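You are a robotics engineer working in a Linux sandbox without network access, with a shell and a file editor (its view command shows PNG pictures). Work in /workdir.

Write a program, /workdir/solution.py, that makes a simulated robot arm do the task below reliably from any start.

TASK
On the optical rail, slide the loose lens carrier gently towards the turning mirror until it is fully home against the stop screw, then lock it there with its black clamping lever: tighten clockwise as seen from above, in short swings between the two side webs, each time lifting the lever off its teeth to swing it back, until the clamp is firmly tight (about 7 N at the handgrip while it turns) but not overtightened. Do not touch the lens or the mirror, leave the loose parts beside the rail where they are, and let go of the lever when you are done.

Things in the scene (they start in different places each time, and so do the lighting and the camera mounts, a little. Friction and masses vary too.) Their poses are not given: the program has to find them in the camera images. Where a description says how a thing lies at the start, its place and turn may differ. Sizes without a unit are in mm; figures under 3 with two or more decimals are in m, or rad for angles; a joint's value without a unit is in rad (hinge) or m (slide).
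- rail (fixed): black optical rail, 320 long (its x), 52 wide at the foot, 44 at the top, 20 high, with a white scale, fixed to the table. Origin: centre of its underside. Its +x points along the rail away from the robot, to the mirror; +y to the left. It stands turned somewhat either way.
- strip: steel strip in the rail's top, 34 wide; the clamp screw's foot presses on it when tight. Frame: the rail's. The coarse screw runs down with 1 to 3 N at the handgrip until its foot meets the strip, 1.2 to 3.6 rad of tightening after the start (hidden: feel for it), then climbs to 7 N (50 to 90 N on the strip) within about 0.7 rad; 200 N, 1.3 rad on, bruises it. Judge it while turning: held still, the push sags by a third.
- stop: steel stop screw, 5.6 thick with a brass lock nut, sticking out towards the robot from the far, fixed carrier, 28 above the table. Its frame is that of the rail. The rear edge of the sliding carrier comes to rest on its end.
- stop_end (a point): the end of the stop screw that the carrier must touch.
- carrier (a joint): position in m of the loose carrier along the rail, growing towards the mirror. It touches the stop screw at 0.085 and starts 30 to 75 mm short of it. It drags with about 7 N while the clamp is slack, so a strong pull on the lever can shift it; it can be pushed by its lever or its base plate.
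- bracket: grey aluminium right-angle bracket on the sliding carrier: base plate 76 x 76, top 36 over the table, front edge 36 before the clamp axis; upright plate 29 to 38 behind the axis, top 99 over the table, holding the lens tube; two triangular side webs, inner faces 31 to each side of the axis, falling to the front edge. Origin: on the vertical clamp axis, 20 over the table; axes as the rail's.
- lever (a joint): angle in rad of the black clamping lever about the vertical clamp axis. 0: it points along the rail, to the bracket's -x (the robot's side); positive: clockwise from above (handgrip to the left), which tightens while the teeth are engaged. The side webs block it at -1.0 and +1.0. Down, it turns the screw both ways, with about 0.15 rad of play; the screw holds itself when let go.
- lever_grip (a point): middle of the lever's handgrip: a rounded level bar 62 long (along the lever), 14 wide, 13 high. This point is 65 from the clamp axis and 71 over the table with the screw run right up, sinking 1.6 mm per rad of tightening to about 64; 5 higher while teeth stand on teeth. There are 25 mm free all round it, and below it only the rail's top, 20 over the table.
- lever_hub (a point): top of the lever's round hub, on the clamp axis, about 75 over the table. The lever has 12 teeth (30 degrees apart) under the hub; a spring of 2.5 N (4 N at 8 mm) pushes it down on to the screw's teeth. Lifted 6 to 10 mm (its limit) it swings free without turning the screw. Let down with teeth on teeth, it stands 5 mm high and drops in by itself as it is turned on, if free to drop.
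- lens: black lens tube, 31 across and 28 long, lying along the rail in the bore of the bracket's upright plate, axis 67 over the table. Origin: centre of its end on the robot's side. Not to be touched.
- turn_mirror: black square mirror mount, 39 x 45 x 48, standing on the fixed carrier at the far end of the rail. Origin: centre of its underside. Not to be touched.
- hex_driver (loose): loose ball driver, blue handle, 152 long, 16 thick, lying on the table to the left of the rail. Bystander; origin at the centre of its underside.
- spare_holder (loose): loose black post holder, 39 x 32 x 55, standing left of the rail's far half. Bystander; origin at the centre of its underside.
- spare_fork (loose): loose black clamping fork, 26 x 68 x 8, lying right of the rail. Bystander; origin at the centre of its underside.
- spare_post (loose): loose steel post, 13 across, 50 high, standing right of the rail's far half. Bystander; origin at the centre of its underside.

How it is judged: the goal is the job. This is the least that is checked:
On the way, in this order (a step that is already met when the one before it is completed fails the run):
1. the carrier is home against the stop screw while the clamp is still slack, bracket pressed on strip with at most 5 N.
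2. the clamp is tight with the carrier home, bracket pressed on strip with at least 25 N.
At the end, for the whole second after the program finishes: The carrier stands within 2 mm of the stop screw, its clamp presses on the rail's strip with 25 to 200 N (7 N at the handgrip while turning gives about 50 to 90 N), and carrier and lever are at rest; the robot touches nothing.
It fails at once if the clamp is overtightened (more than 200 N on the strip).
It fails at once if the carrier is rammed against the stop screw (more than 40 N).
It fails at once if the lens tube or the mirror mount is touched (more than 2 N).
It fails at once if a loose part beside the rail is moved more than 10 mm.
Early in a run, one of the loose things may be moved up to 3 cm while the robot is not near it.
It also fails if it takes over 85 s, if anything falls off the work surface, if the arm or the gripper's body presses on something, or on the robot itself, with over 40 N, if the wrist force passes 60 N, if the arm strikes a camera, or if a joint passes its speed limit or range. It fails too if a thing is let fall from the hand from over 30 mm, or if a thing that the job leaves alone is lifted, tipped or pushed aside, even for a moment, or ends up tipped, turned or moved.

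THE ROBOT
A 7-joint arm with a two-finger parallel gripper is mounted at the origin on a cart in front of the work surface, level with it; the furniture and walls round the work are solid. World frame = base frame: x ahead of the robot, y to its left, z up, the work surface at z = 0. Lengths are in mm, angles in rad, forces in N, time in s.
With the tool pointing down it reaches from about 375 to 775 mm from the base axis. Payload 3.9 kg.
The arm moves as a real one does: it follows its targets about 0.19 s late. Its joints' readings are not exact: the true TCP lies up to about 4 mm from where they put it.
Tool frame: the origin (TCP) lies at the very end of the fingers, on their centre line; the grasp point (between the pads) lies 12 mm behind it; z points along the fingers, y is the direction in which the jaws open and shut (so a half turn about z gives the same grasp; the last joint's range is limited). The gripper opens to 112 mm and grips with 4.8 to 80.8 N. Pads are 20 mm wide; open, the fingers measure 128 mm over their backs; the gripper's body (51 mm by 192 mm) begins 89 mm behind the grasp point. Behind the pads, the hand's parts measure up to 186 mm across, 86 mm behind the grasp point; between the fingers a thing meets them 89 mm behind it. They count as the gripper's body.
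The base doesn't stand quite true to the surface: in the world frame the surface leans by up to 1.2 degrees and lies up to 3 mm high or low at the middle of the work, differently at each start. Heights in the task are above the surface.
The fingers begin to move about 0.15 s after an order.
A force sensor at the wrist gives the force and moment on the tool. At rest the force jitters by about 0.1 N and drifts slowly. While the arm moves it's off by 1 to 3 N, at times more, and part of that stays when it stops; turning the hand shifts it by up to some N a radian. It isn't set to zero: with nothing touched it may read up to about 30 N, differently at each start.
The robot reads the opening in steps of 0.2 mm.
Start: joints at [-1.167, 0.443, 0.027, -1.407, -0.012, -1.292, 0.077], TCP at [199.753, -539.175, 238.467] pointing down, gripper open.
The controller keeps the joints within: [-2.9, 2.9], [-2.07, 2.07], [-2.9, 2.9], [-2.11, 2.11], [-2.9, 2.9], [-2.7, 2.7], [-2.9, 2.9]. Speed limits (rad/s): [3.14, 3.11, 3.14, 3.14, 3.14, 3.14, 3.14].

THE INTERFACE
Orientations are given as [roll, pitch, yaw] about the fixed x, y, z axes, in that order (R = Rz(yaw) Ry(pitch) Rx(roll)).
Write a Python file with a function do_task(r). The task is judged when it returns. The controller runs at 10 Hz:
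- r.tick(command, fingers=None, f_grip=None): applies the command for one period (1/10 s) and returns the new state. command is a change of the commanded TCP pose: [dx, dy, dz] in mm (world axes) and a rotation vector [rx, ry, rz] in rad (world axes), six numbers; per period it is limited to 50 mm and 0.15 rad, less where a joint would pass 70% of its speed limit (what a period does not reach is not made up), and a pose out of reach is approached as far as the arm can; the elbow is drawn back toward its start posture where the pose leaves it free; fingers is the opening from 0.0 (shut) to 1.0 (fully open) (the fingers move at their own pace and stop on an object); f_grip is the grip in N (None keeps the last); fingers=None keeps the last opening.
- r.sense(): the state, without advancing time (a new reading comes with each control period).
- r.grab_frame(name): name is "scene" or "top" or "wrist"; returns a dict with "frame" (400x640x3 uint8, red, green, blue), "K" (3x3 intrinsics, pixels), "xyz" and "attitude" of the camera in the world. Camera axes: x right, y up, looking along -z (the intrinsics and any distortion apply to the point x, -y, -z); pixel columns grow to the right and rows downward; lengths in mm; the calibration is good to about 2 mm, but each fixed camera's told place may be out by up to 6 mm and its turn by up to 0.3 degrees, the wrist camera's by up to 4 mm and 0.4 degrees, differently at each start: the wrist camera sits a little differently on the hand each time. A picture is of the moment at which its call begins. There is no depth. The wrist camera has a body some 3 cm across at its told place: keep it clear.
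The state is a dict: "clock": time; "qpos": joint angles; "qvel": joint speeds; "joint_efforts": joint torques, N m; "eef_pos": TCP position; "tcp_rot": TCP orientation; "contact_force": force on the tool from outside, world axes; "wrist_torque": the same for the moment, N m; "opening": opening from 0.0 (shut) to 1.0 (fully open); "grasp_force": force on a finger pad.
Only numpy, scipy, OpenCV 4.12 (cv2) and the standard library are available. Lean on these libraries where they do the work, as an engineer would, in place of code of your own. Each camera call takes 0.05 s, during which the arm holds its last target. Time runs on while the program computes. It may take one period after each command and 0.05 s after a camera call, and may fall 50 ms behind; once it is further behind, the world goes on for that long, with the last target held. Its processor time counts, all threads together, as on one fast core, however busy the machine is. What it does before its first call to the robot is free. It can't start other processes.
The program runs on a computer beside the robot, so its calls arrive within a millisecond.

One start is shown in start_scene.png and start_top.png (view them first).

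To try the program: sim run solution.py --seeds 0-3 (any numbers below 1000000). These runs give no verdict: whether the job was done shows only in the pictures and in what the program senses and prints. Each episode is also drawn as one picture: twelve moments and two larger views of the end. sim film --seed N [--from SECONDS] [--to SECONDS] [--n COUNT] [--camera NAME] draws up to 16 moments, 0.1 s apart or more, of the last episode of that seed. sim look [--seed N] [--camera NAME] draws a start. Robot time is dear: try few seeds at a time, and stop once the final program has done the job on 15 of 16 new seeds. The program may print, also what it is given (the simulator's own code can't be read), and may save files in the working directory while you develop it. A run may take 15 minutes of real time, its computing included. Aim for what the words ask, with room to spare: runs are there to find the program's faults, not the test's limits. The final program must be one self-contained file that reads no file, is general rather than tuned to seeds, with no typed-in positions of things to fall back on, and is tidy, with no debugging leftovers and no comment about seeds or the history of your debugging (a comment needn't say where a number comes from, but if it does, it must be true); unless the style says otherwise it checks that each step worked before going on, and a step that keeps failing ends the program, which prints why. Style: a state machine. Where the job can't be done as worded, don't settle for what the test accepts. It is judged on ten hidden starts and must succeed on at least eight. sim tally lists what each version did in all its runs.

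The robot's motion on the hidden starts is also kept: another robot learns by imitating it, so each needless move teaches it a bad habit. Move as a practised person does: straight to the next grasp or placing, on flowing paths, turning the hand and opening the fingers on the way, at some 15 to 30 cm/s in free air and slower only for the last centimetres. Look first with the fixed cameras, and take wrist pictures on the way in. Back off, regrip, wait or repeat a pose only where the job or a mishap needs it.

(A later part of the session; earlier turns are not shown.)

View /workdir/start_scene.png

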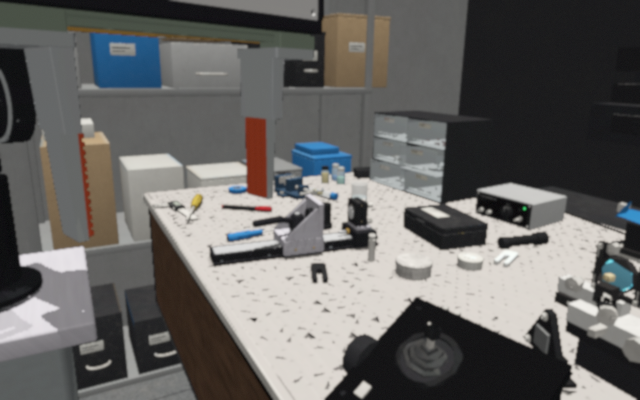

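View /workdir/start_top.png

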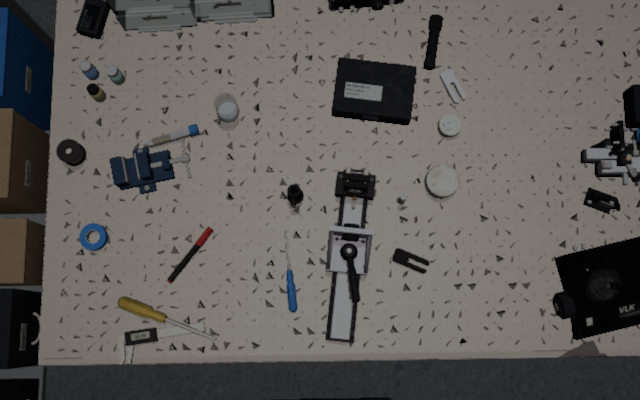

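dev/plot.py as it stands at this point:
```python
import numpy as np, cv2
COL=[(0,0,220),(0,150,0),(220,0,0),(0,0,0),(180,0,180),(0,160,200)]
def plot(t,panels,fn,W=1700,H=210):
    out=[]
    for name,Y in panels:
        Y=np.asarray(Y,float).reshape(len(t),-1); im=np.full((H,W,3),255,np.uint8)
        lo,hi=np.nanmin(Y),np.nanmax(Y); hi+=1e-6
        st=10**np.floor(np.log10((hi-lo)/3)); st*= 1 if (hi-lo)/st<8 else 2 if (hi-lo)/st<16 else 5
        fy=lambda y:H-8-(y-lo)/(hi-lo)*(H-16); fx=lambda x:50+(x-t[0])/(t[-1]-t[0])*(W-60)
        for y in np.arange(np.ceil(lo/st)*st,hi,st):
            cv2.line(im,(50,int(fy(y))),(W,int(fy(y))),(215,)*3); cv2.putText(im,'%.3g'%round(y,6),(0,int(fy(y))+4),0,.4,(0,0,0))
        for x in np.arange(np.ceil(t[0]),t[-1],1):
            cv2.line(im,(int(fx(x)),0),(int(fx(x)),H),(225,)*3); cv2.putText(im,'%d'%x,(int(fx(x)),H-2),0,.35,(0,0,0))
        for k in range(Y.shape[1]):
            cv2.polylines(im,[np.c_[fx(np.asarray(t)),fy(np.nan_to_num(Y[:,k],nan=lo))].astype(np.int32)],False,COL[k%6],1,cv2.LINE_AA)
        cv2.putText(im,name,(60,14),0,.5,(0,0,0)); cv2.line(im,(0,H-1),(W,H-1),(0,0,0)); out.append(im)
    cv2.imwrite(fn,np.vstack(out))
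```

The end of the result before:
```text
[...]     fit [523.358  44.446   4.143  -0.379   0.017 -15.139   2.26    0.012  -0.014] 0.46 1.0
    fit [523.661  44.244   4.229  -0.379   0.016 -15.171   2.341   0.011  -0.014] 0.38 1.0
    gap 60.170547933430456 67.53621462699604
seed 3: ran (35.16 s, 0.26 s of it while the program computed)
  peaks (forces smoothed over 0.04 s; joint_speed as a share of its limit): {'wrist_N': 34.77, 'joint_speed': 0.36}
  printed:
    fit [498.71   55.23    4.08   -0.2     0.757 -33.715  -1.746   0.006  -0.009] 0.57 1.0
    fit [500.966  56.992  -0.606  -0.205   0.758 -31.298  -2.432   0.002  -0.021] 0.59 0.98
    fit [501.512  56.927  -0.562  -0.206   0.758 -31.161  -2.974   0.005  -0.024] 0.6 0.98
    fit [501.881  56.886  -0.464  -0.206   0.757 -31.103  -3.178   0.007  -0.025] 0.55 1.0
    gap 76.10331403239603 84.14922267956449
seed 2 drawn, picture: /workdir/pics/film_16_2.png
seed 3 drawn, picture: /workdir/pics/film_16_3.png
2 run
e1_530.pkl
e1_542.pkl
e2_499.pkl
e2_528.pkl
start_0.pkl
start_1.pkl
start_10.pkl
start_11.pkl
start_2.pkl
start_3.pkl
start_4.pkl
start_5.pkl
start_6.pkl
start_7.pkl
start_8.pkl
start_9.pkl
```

```bash
cd /workdir; cat > dev/v3.py <<'E'
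import pickle,sys
from plot import *
for f,o in (('528','p'),('499','q')):
    d=pickle.load(open(f'data/e2_{f}.pkl','rb')); L=d['log'];c=d['c']
    t=np.array([s['clock'] for p,s in L]); A=lambda k:np.array([s[k] for p,s in L]); C=np.array([p for p,s in L])
    y=A('tcp_rot')[:,2];F=A('contact_force')-d['F0'];M=A('wrist_torque')-A('wrist_torque')[2]
    rot=lambda V,a:np.c_[V[:,0]*np.cos(a)+V[:,1]*np.sin(a),-V[:,0]*np.sin(a)+V[:,1]*np.cos(a)]
    hub=lambda P,y:rot(P[:,:2]+65*np.c_[np.cos(y),np.sin(y)]-[c['x'],c['y']],c['rail_yaw'])
    hc,hm=hub(C,C[:,3]),hub(A('eef_pos'),y);Ft=rot(F,y)
    plot(t,[('lever',c['rail_yaw']-np.c_[C[:,3],y]),('z',np.c_[C[:,2],A('eef_pos')[:,2]]),('Fz',F[:,2]),('hub along (clip)',np.maximum(np.c_[hc[:,0],hm[:,0]],hc[-1,0]-12)),('hub lat',np.c_[hc[:,1],hm[:,1]]),('F rail',rot(F,c['rail_yaw'])),('F tool rad,tan, tau/65',np.c_[Ft,Ft[:,1]-M[:,2]/.065]),('Mz',M[:,2]),('grasp,open',np.c_[A('grasp_force'),np.minimum(A('opening')*112,20)])],f'pics/{o}.png',H=190)
E
python3 dev/v3.py
```

View /workdir/pics/p.png

View /workdir/pics/q.png

View /workdir/pics/film_16_2.png

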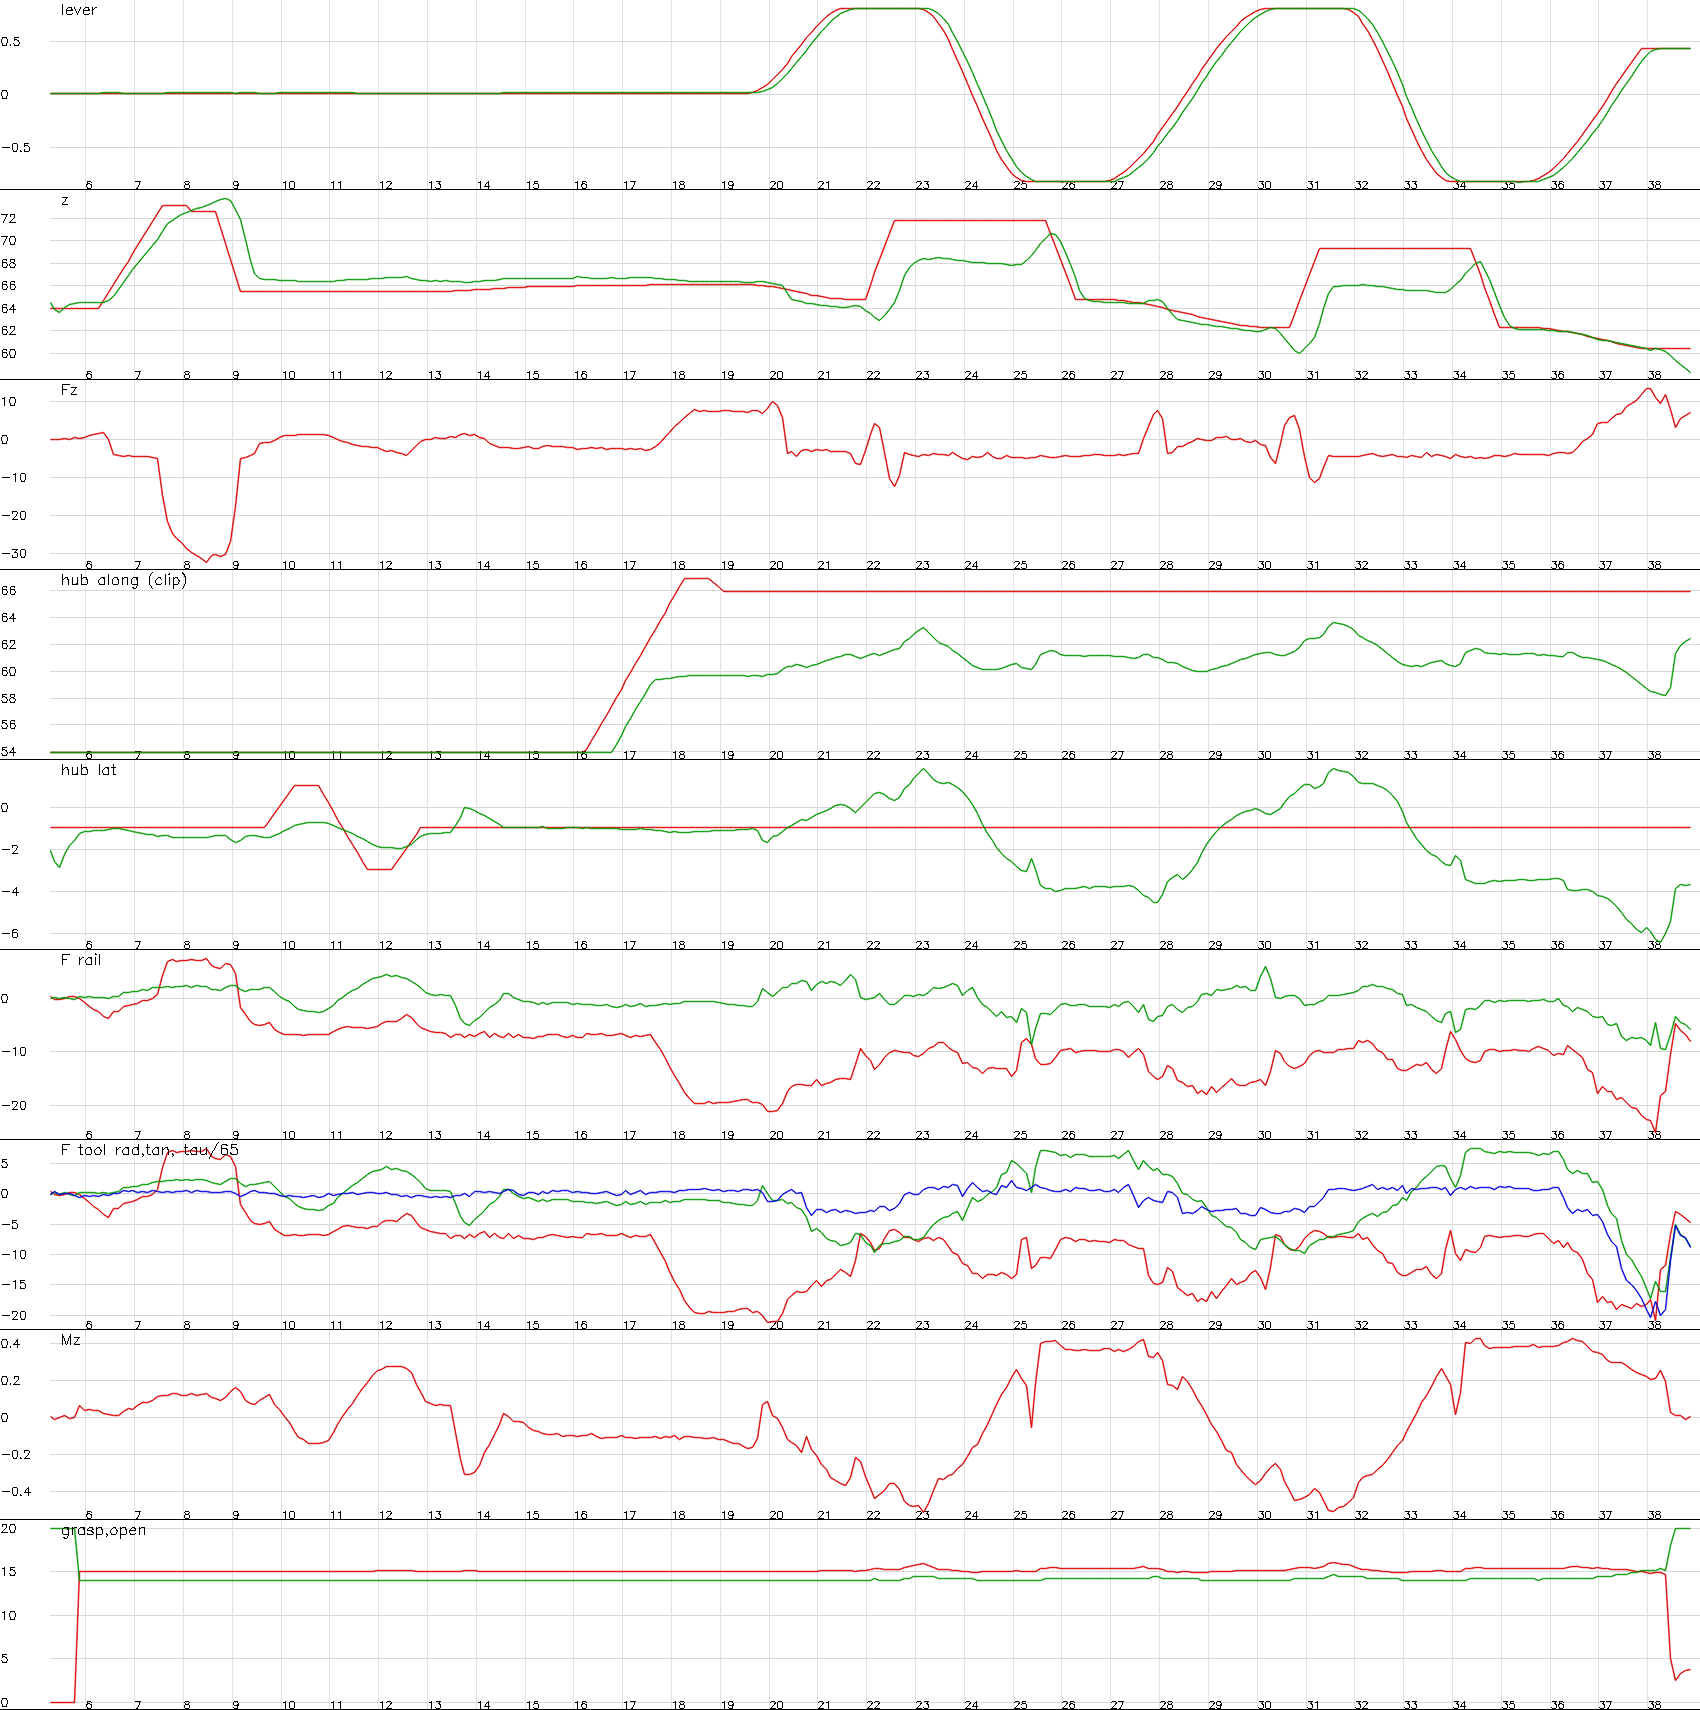

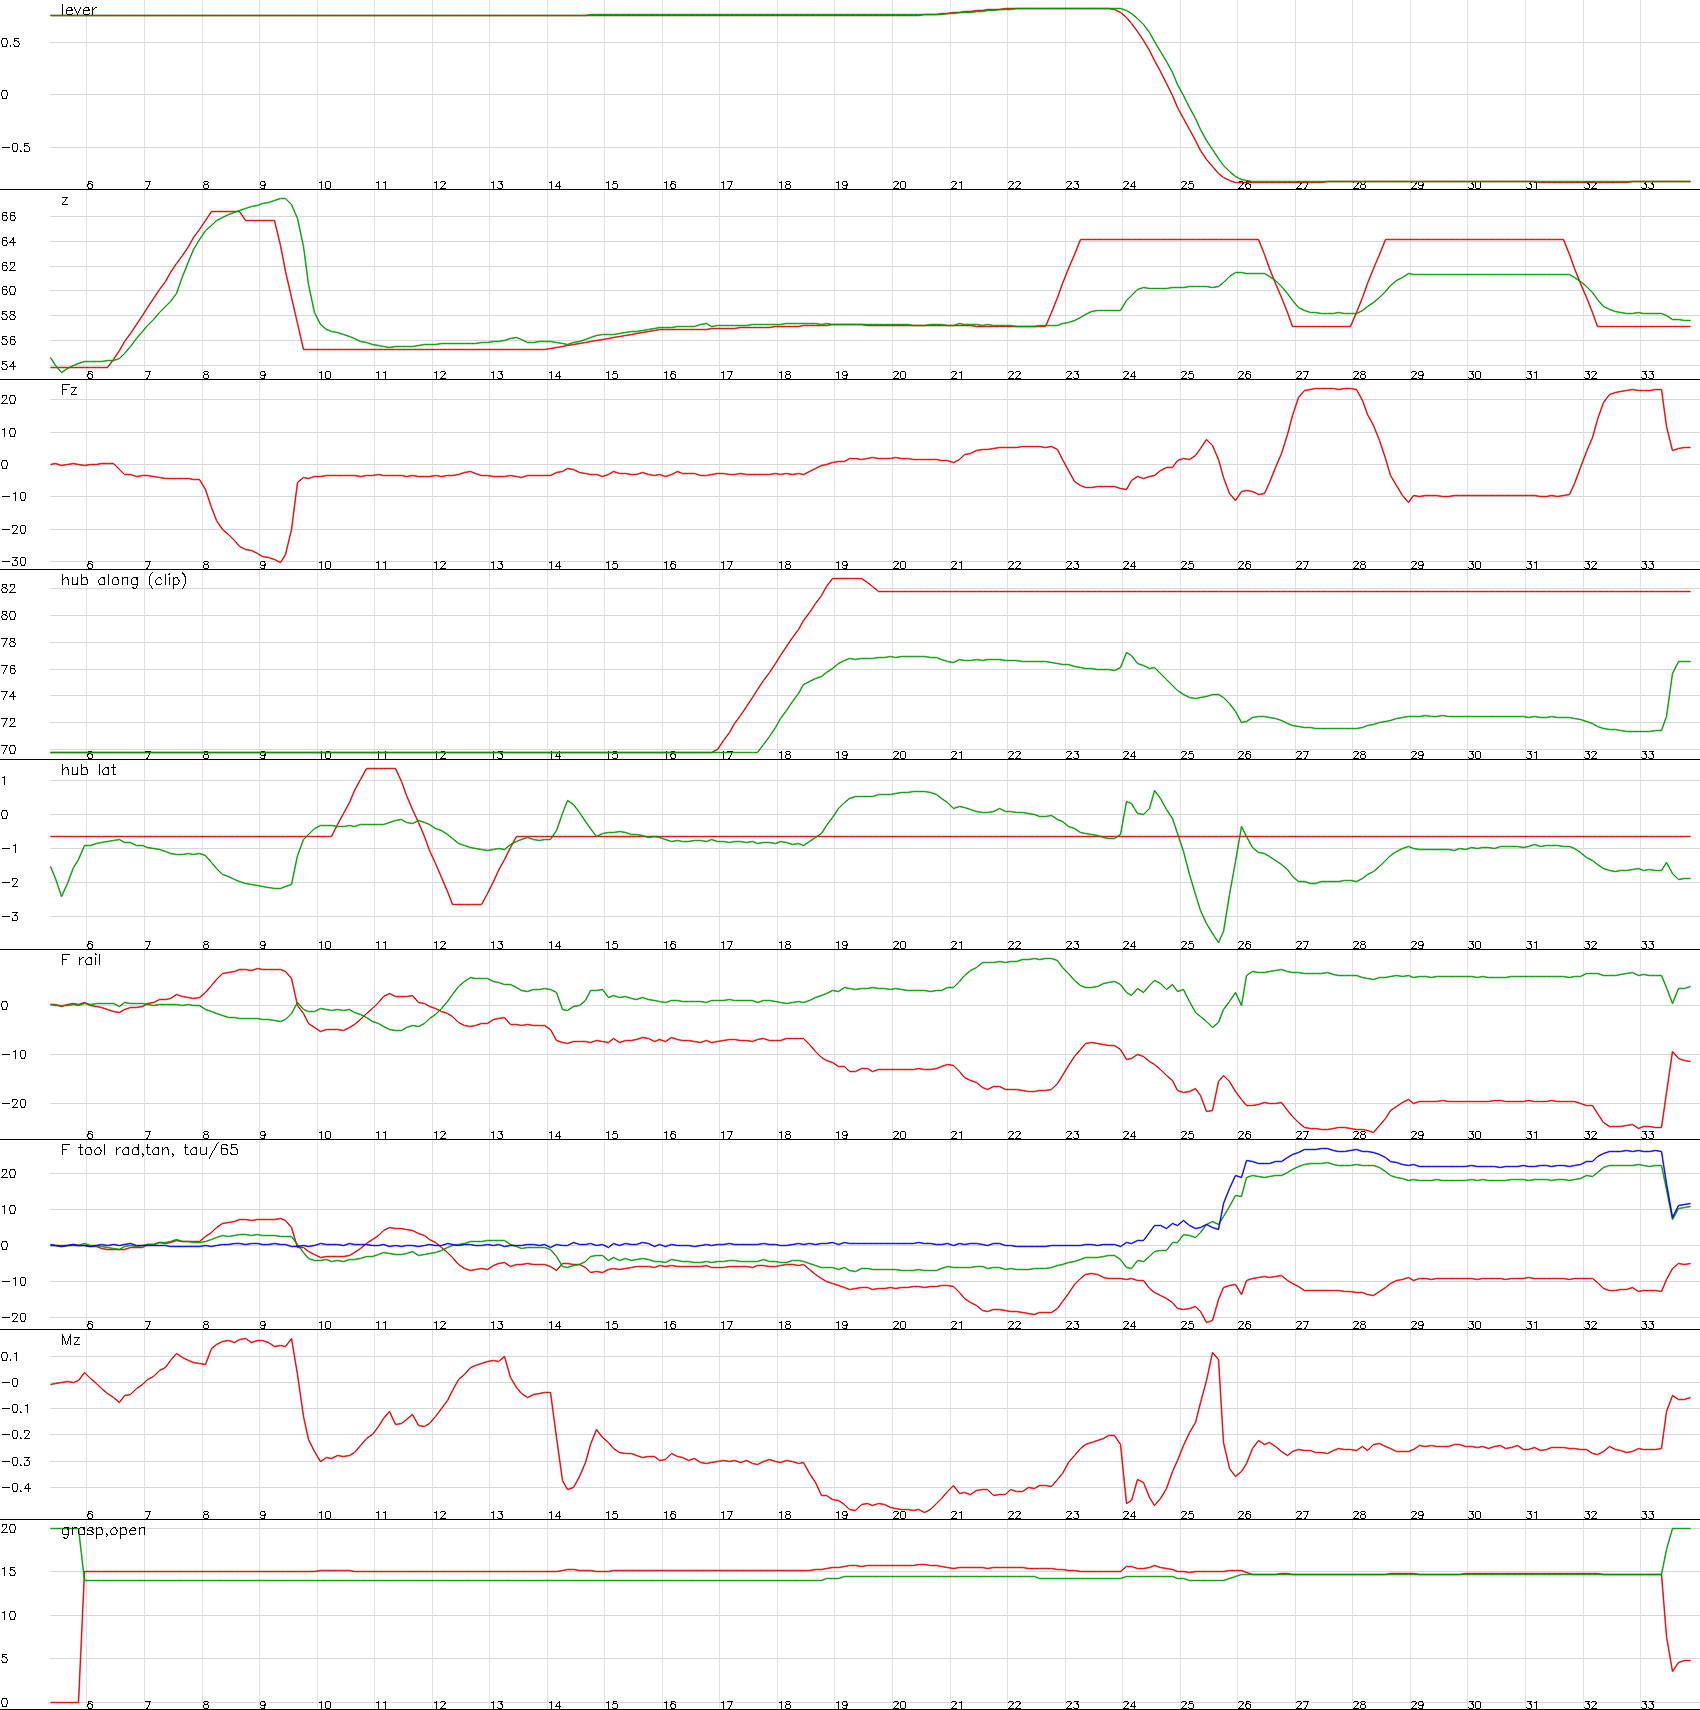

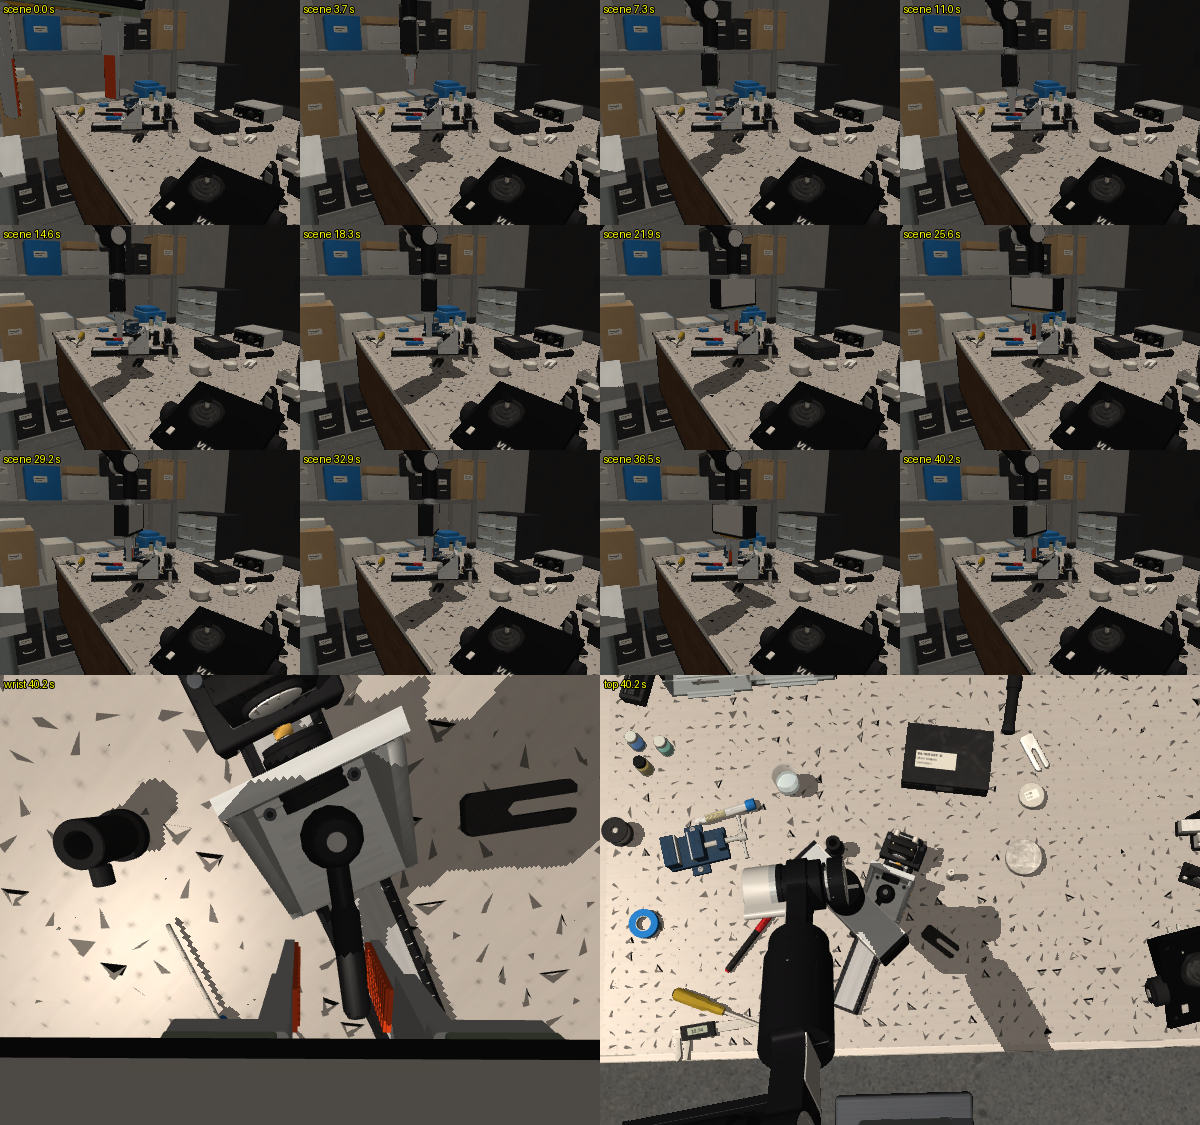

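```bash
cd /workdir; cat > dev/v4.py <<'E'
import pickle,numpy as np
np.set_printoptions(suppress=True,precision=2,linewidth=150)
d=pickle.load(open(f'data/e2_528.pkl','rb')); L=d['log'];c=d['c']
t=np.array([s['clock'] for p,s in L]); A=lambda k:np.array([s[k] for p,s in L]); C=np.array([p for p,s in L])
y=A('tcp_rot')[:,2];F=A('contact_force')-d['F0'];M=A('wrist_torque')-A('wrist_torque')[2]
Ft=-F[:,0]*np.sin(y)+F[:,1]*np.cos(y)
X=np.c_[t,c['rail_yaw']-C[:,3],c['rail_yaw']-y,-(Ft-M[:,2]/.065),F[:,2],A('eef_pos')[:,2],A('opening')*112]
print(X[(t>27)&(t<31.5)][::2]);print(X[t>35.5])
E
python3 dev/v4.py
```

```text
[[ 27.07  -0.79  -0.82  -0.75  -4.21  64.54  14.21]
 [ 27.27  -0.73  -0.79  -1.01  -4.28  64.49  14.21]
 [ 27.47  -0.65  -0.73   0.35  -3.68  64.39  14.21]
 [ 27.67  -0.55  -0.65   1.1    0.22  64.41  14.21]
 [ 27.87  -0.44  -0.55   1.13   6.65  64.73  14.44]
 [ 28.07  -0.31  -0.43   1.45   5.39  64.61  14.21]
 [ 28.27  -0.18  -0.31  -0.21  -3.38  63.42  14.21]
 [ 28.47  -0.04  -0.17   3.3   -1.94  62.88  14.21]
 [ 28.67   0.1   -0.03   3.26  -0.64  62.73  14.21]
 [ 28.87   0.24   0.11   2.14   0.05  62.6   13.97]
 [ 29.07   0.37   0.24   2.95  -0.21  62.46  13.97]
 [ 29.27   0.49   0.38   2.77   0.59  62.36  13.97]
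 [ 29.47   0.6    0.5    2.66   0.05  62.23  13.97]
 [ 29.67   0.69   0.6    3.21   0.28  62.11  13.97]
 [ 29.87   0.76   0.69   3.61  -0.89  61.99  13.97]
 [ 30.07   0.8    0.76   2.22  -1.21  61.98  13.97]
 [ 30.27   0.82   0.8    3.09  -4.69  62.25  13.97]
 [ 30.47   0.82   0.82   3.25  -1.19  61.79  13.97]
 [ 30.67   0.82   0.82   2.89   5.75  60.76  13.97]
 [ 30.87   0.82   0.82   2.56   2.51  59.99  14.21]
 [ 31.07   0.82   0.82   2.13  -9.92  60.88  14.21]
 [ 31.27   0.82   0.82   1.33 -10.16  62.6   14.21]
 [ 31.47   0.82   0.82  -0.66  -4.13  65.32  14.44]]
[[35.57 -0.82 -0.83 -0.94 -4.06 62.1  14.21]
 [35.67 -0.81 -0.82 -0.58 -3.87 62.09 14.21]
 [35.77 -0.79 -0.82 -0.58 -4.08 62.11 13.97]
 [35.87 -0.77 -0.81 -0.75 -3.85 62.1  14.21]
 [35.97 -0.73 -0.79 -0.67 -4.11 62.02 14.21]
 [36.07 -0.7  -0.76 -1.03 -3.73 62.   14.21]
 [36.17 -0.65 -0.73 -1.01 -3.54 61.94 14.21]
 [36.27 -0.61 -0.69  0.65 -3.36 61.9  14.21]
 [36.37 -0.55 -0.65  2.28 -3.57 61.92 14.21]
 [36.47 -0.5  -0.6   3.24 -3.32 61.87 14.21]
 [36.57 -0.44 -0.55  2.52 -2.2  61.78 14.21]
 [36.67 -0.38 -0.49  2.97 -0.47 61.68 14.21]
 [36.77 -0.31 -0.43  2.65  0.12 61.58 14.21]
 [36.87 -0.25 -0.37  3.55  1.29 61.41 14.21]
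 [36.97 -0.18 -0.31  3.42  4.08 61.24 14.44]
 [37.07 -0.11 -0.24  4.61  4.38 61.18 14.44]
 [37.17 -0.04 -0.17  6.63  4.55 61.12 14.44]
 [37.27  0.03 -0.1   7.85  5.41 61.04 14.44]
 [37.37  0.1  -0.03  8.65  6.53 60.97 14.68]
 [37.47  0.17  0.04 12.33  6.81 60.87 14.68]
 [37.57  0.24  0.11 14.27  8.63 60.79 14.68]
 [37.67  0.31  0.18 14.87  9.47 60.69 14.92]
 [37.77  0.37  0.25 15.98 10.17 60.59 14.92]
 [37.87  0.43  0.31 17.23 11.71 60.49 15.15]
 [37.97  0.43  0.37 19.04 13.34 60.4  15.15]
 [38.07  0.43  0.41 20.29 13.52 60.25 15.15]
 [38.17  0.43  0.42 17.68 11.04 60.43 15.15]
 [38.27  0.43  0.43 20.03  9.45 60.37 15.39]
 [38.37  0.43  0.43 19.04 11.71 60.18 15.15]
 [38.47  0.43  0.44 11.    7.74 59.85 18.  ]
 [38.57  0.43  0.44  5.2   3.01 59.41 28.65]
 [38.67  0.43  0.43  6.82  5.55 59.01 33.15]
 [38.77  0.43  0.44  7.2   6.2  58.69 33.62]
 [38.87  0.43  0.44  8.78  6.95 58.35 33.62]]
```

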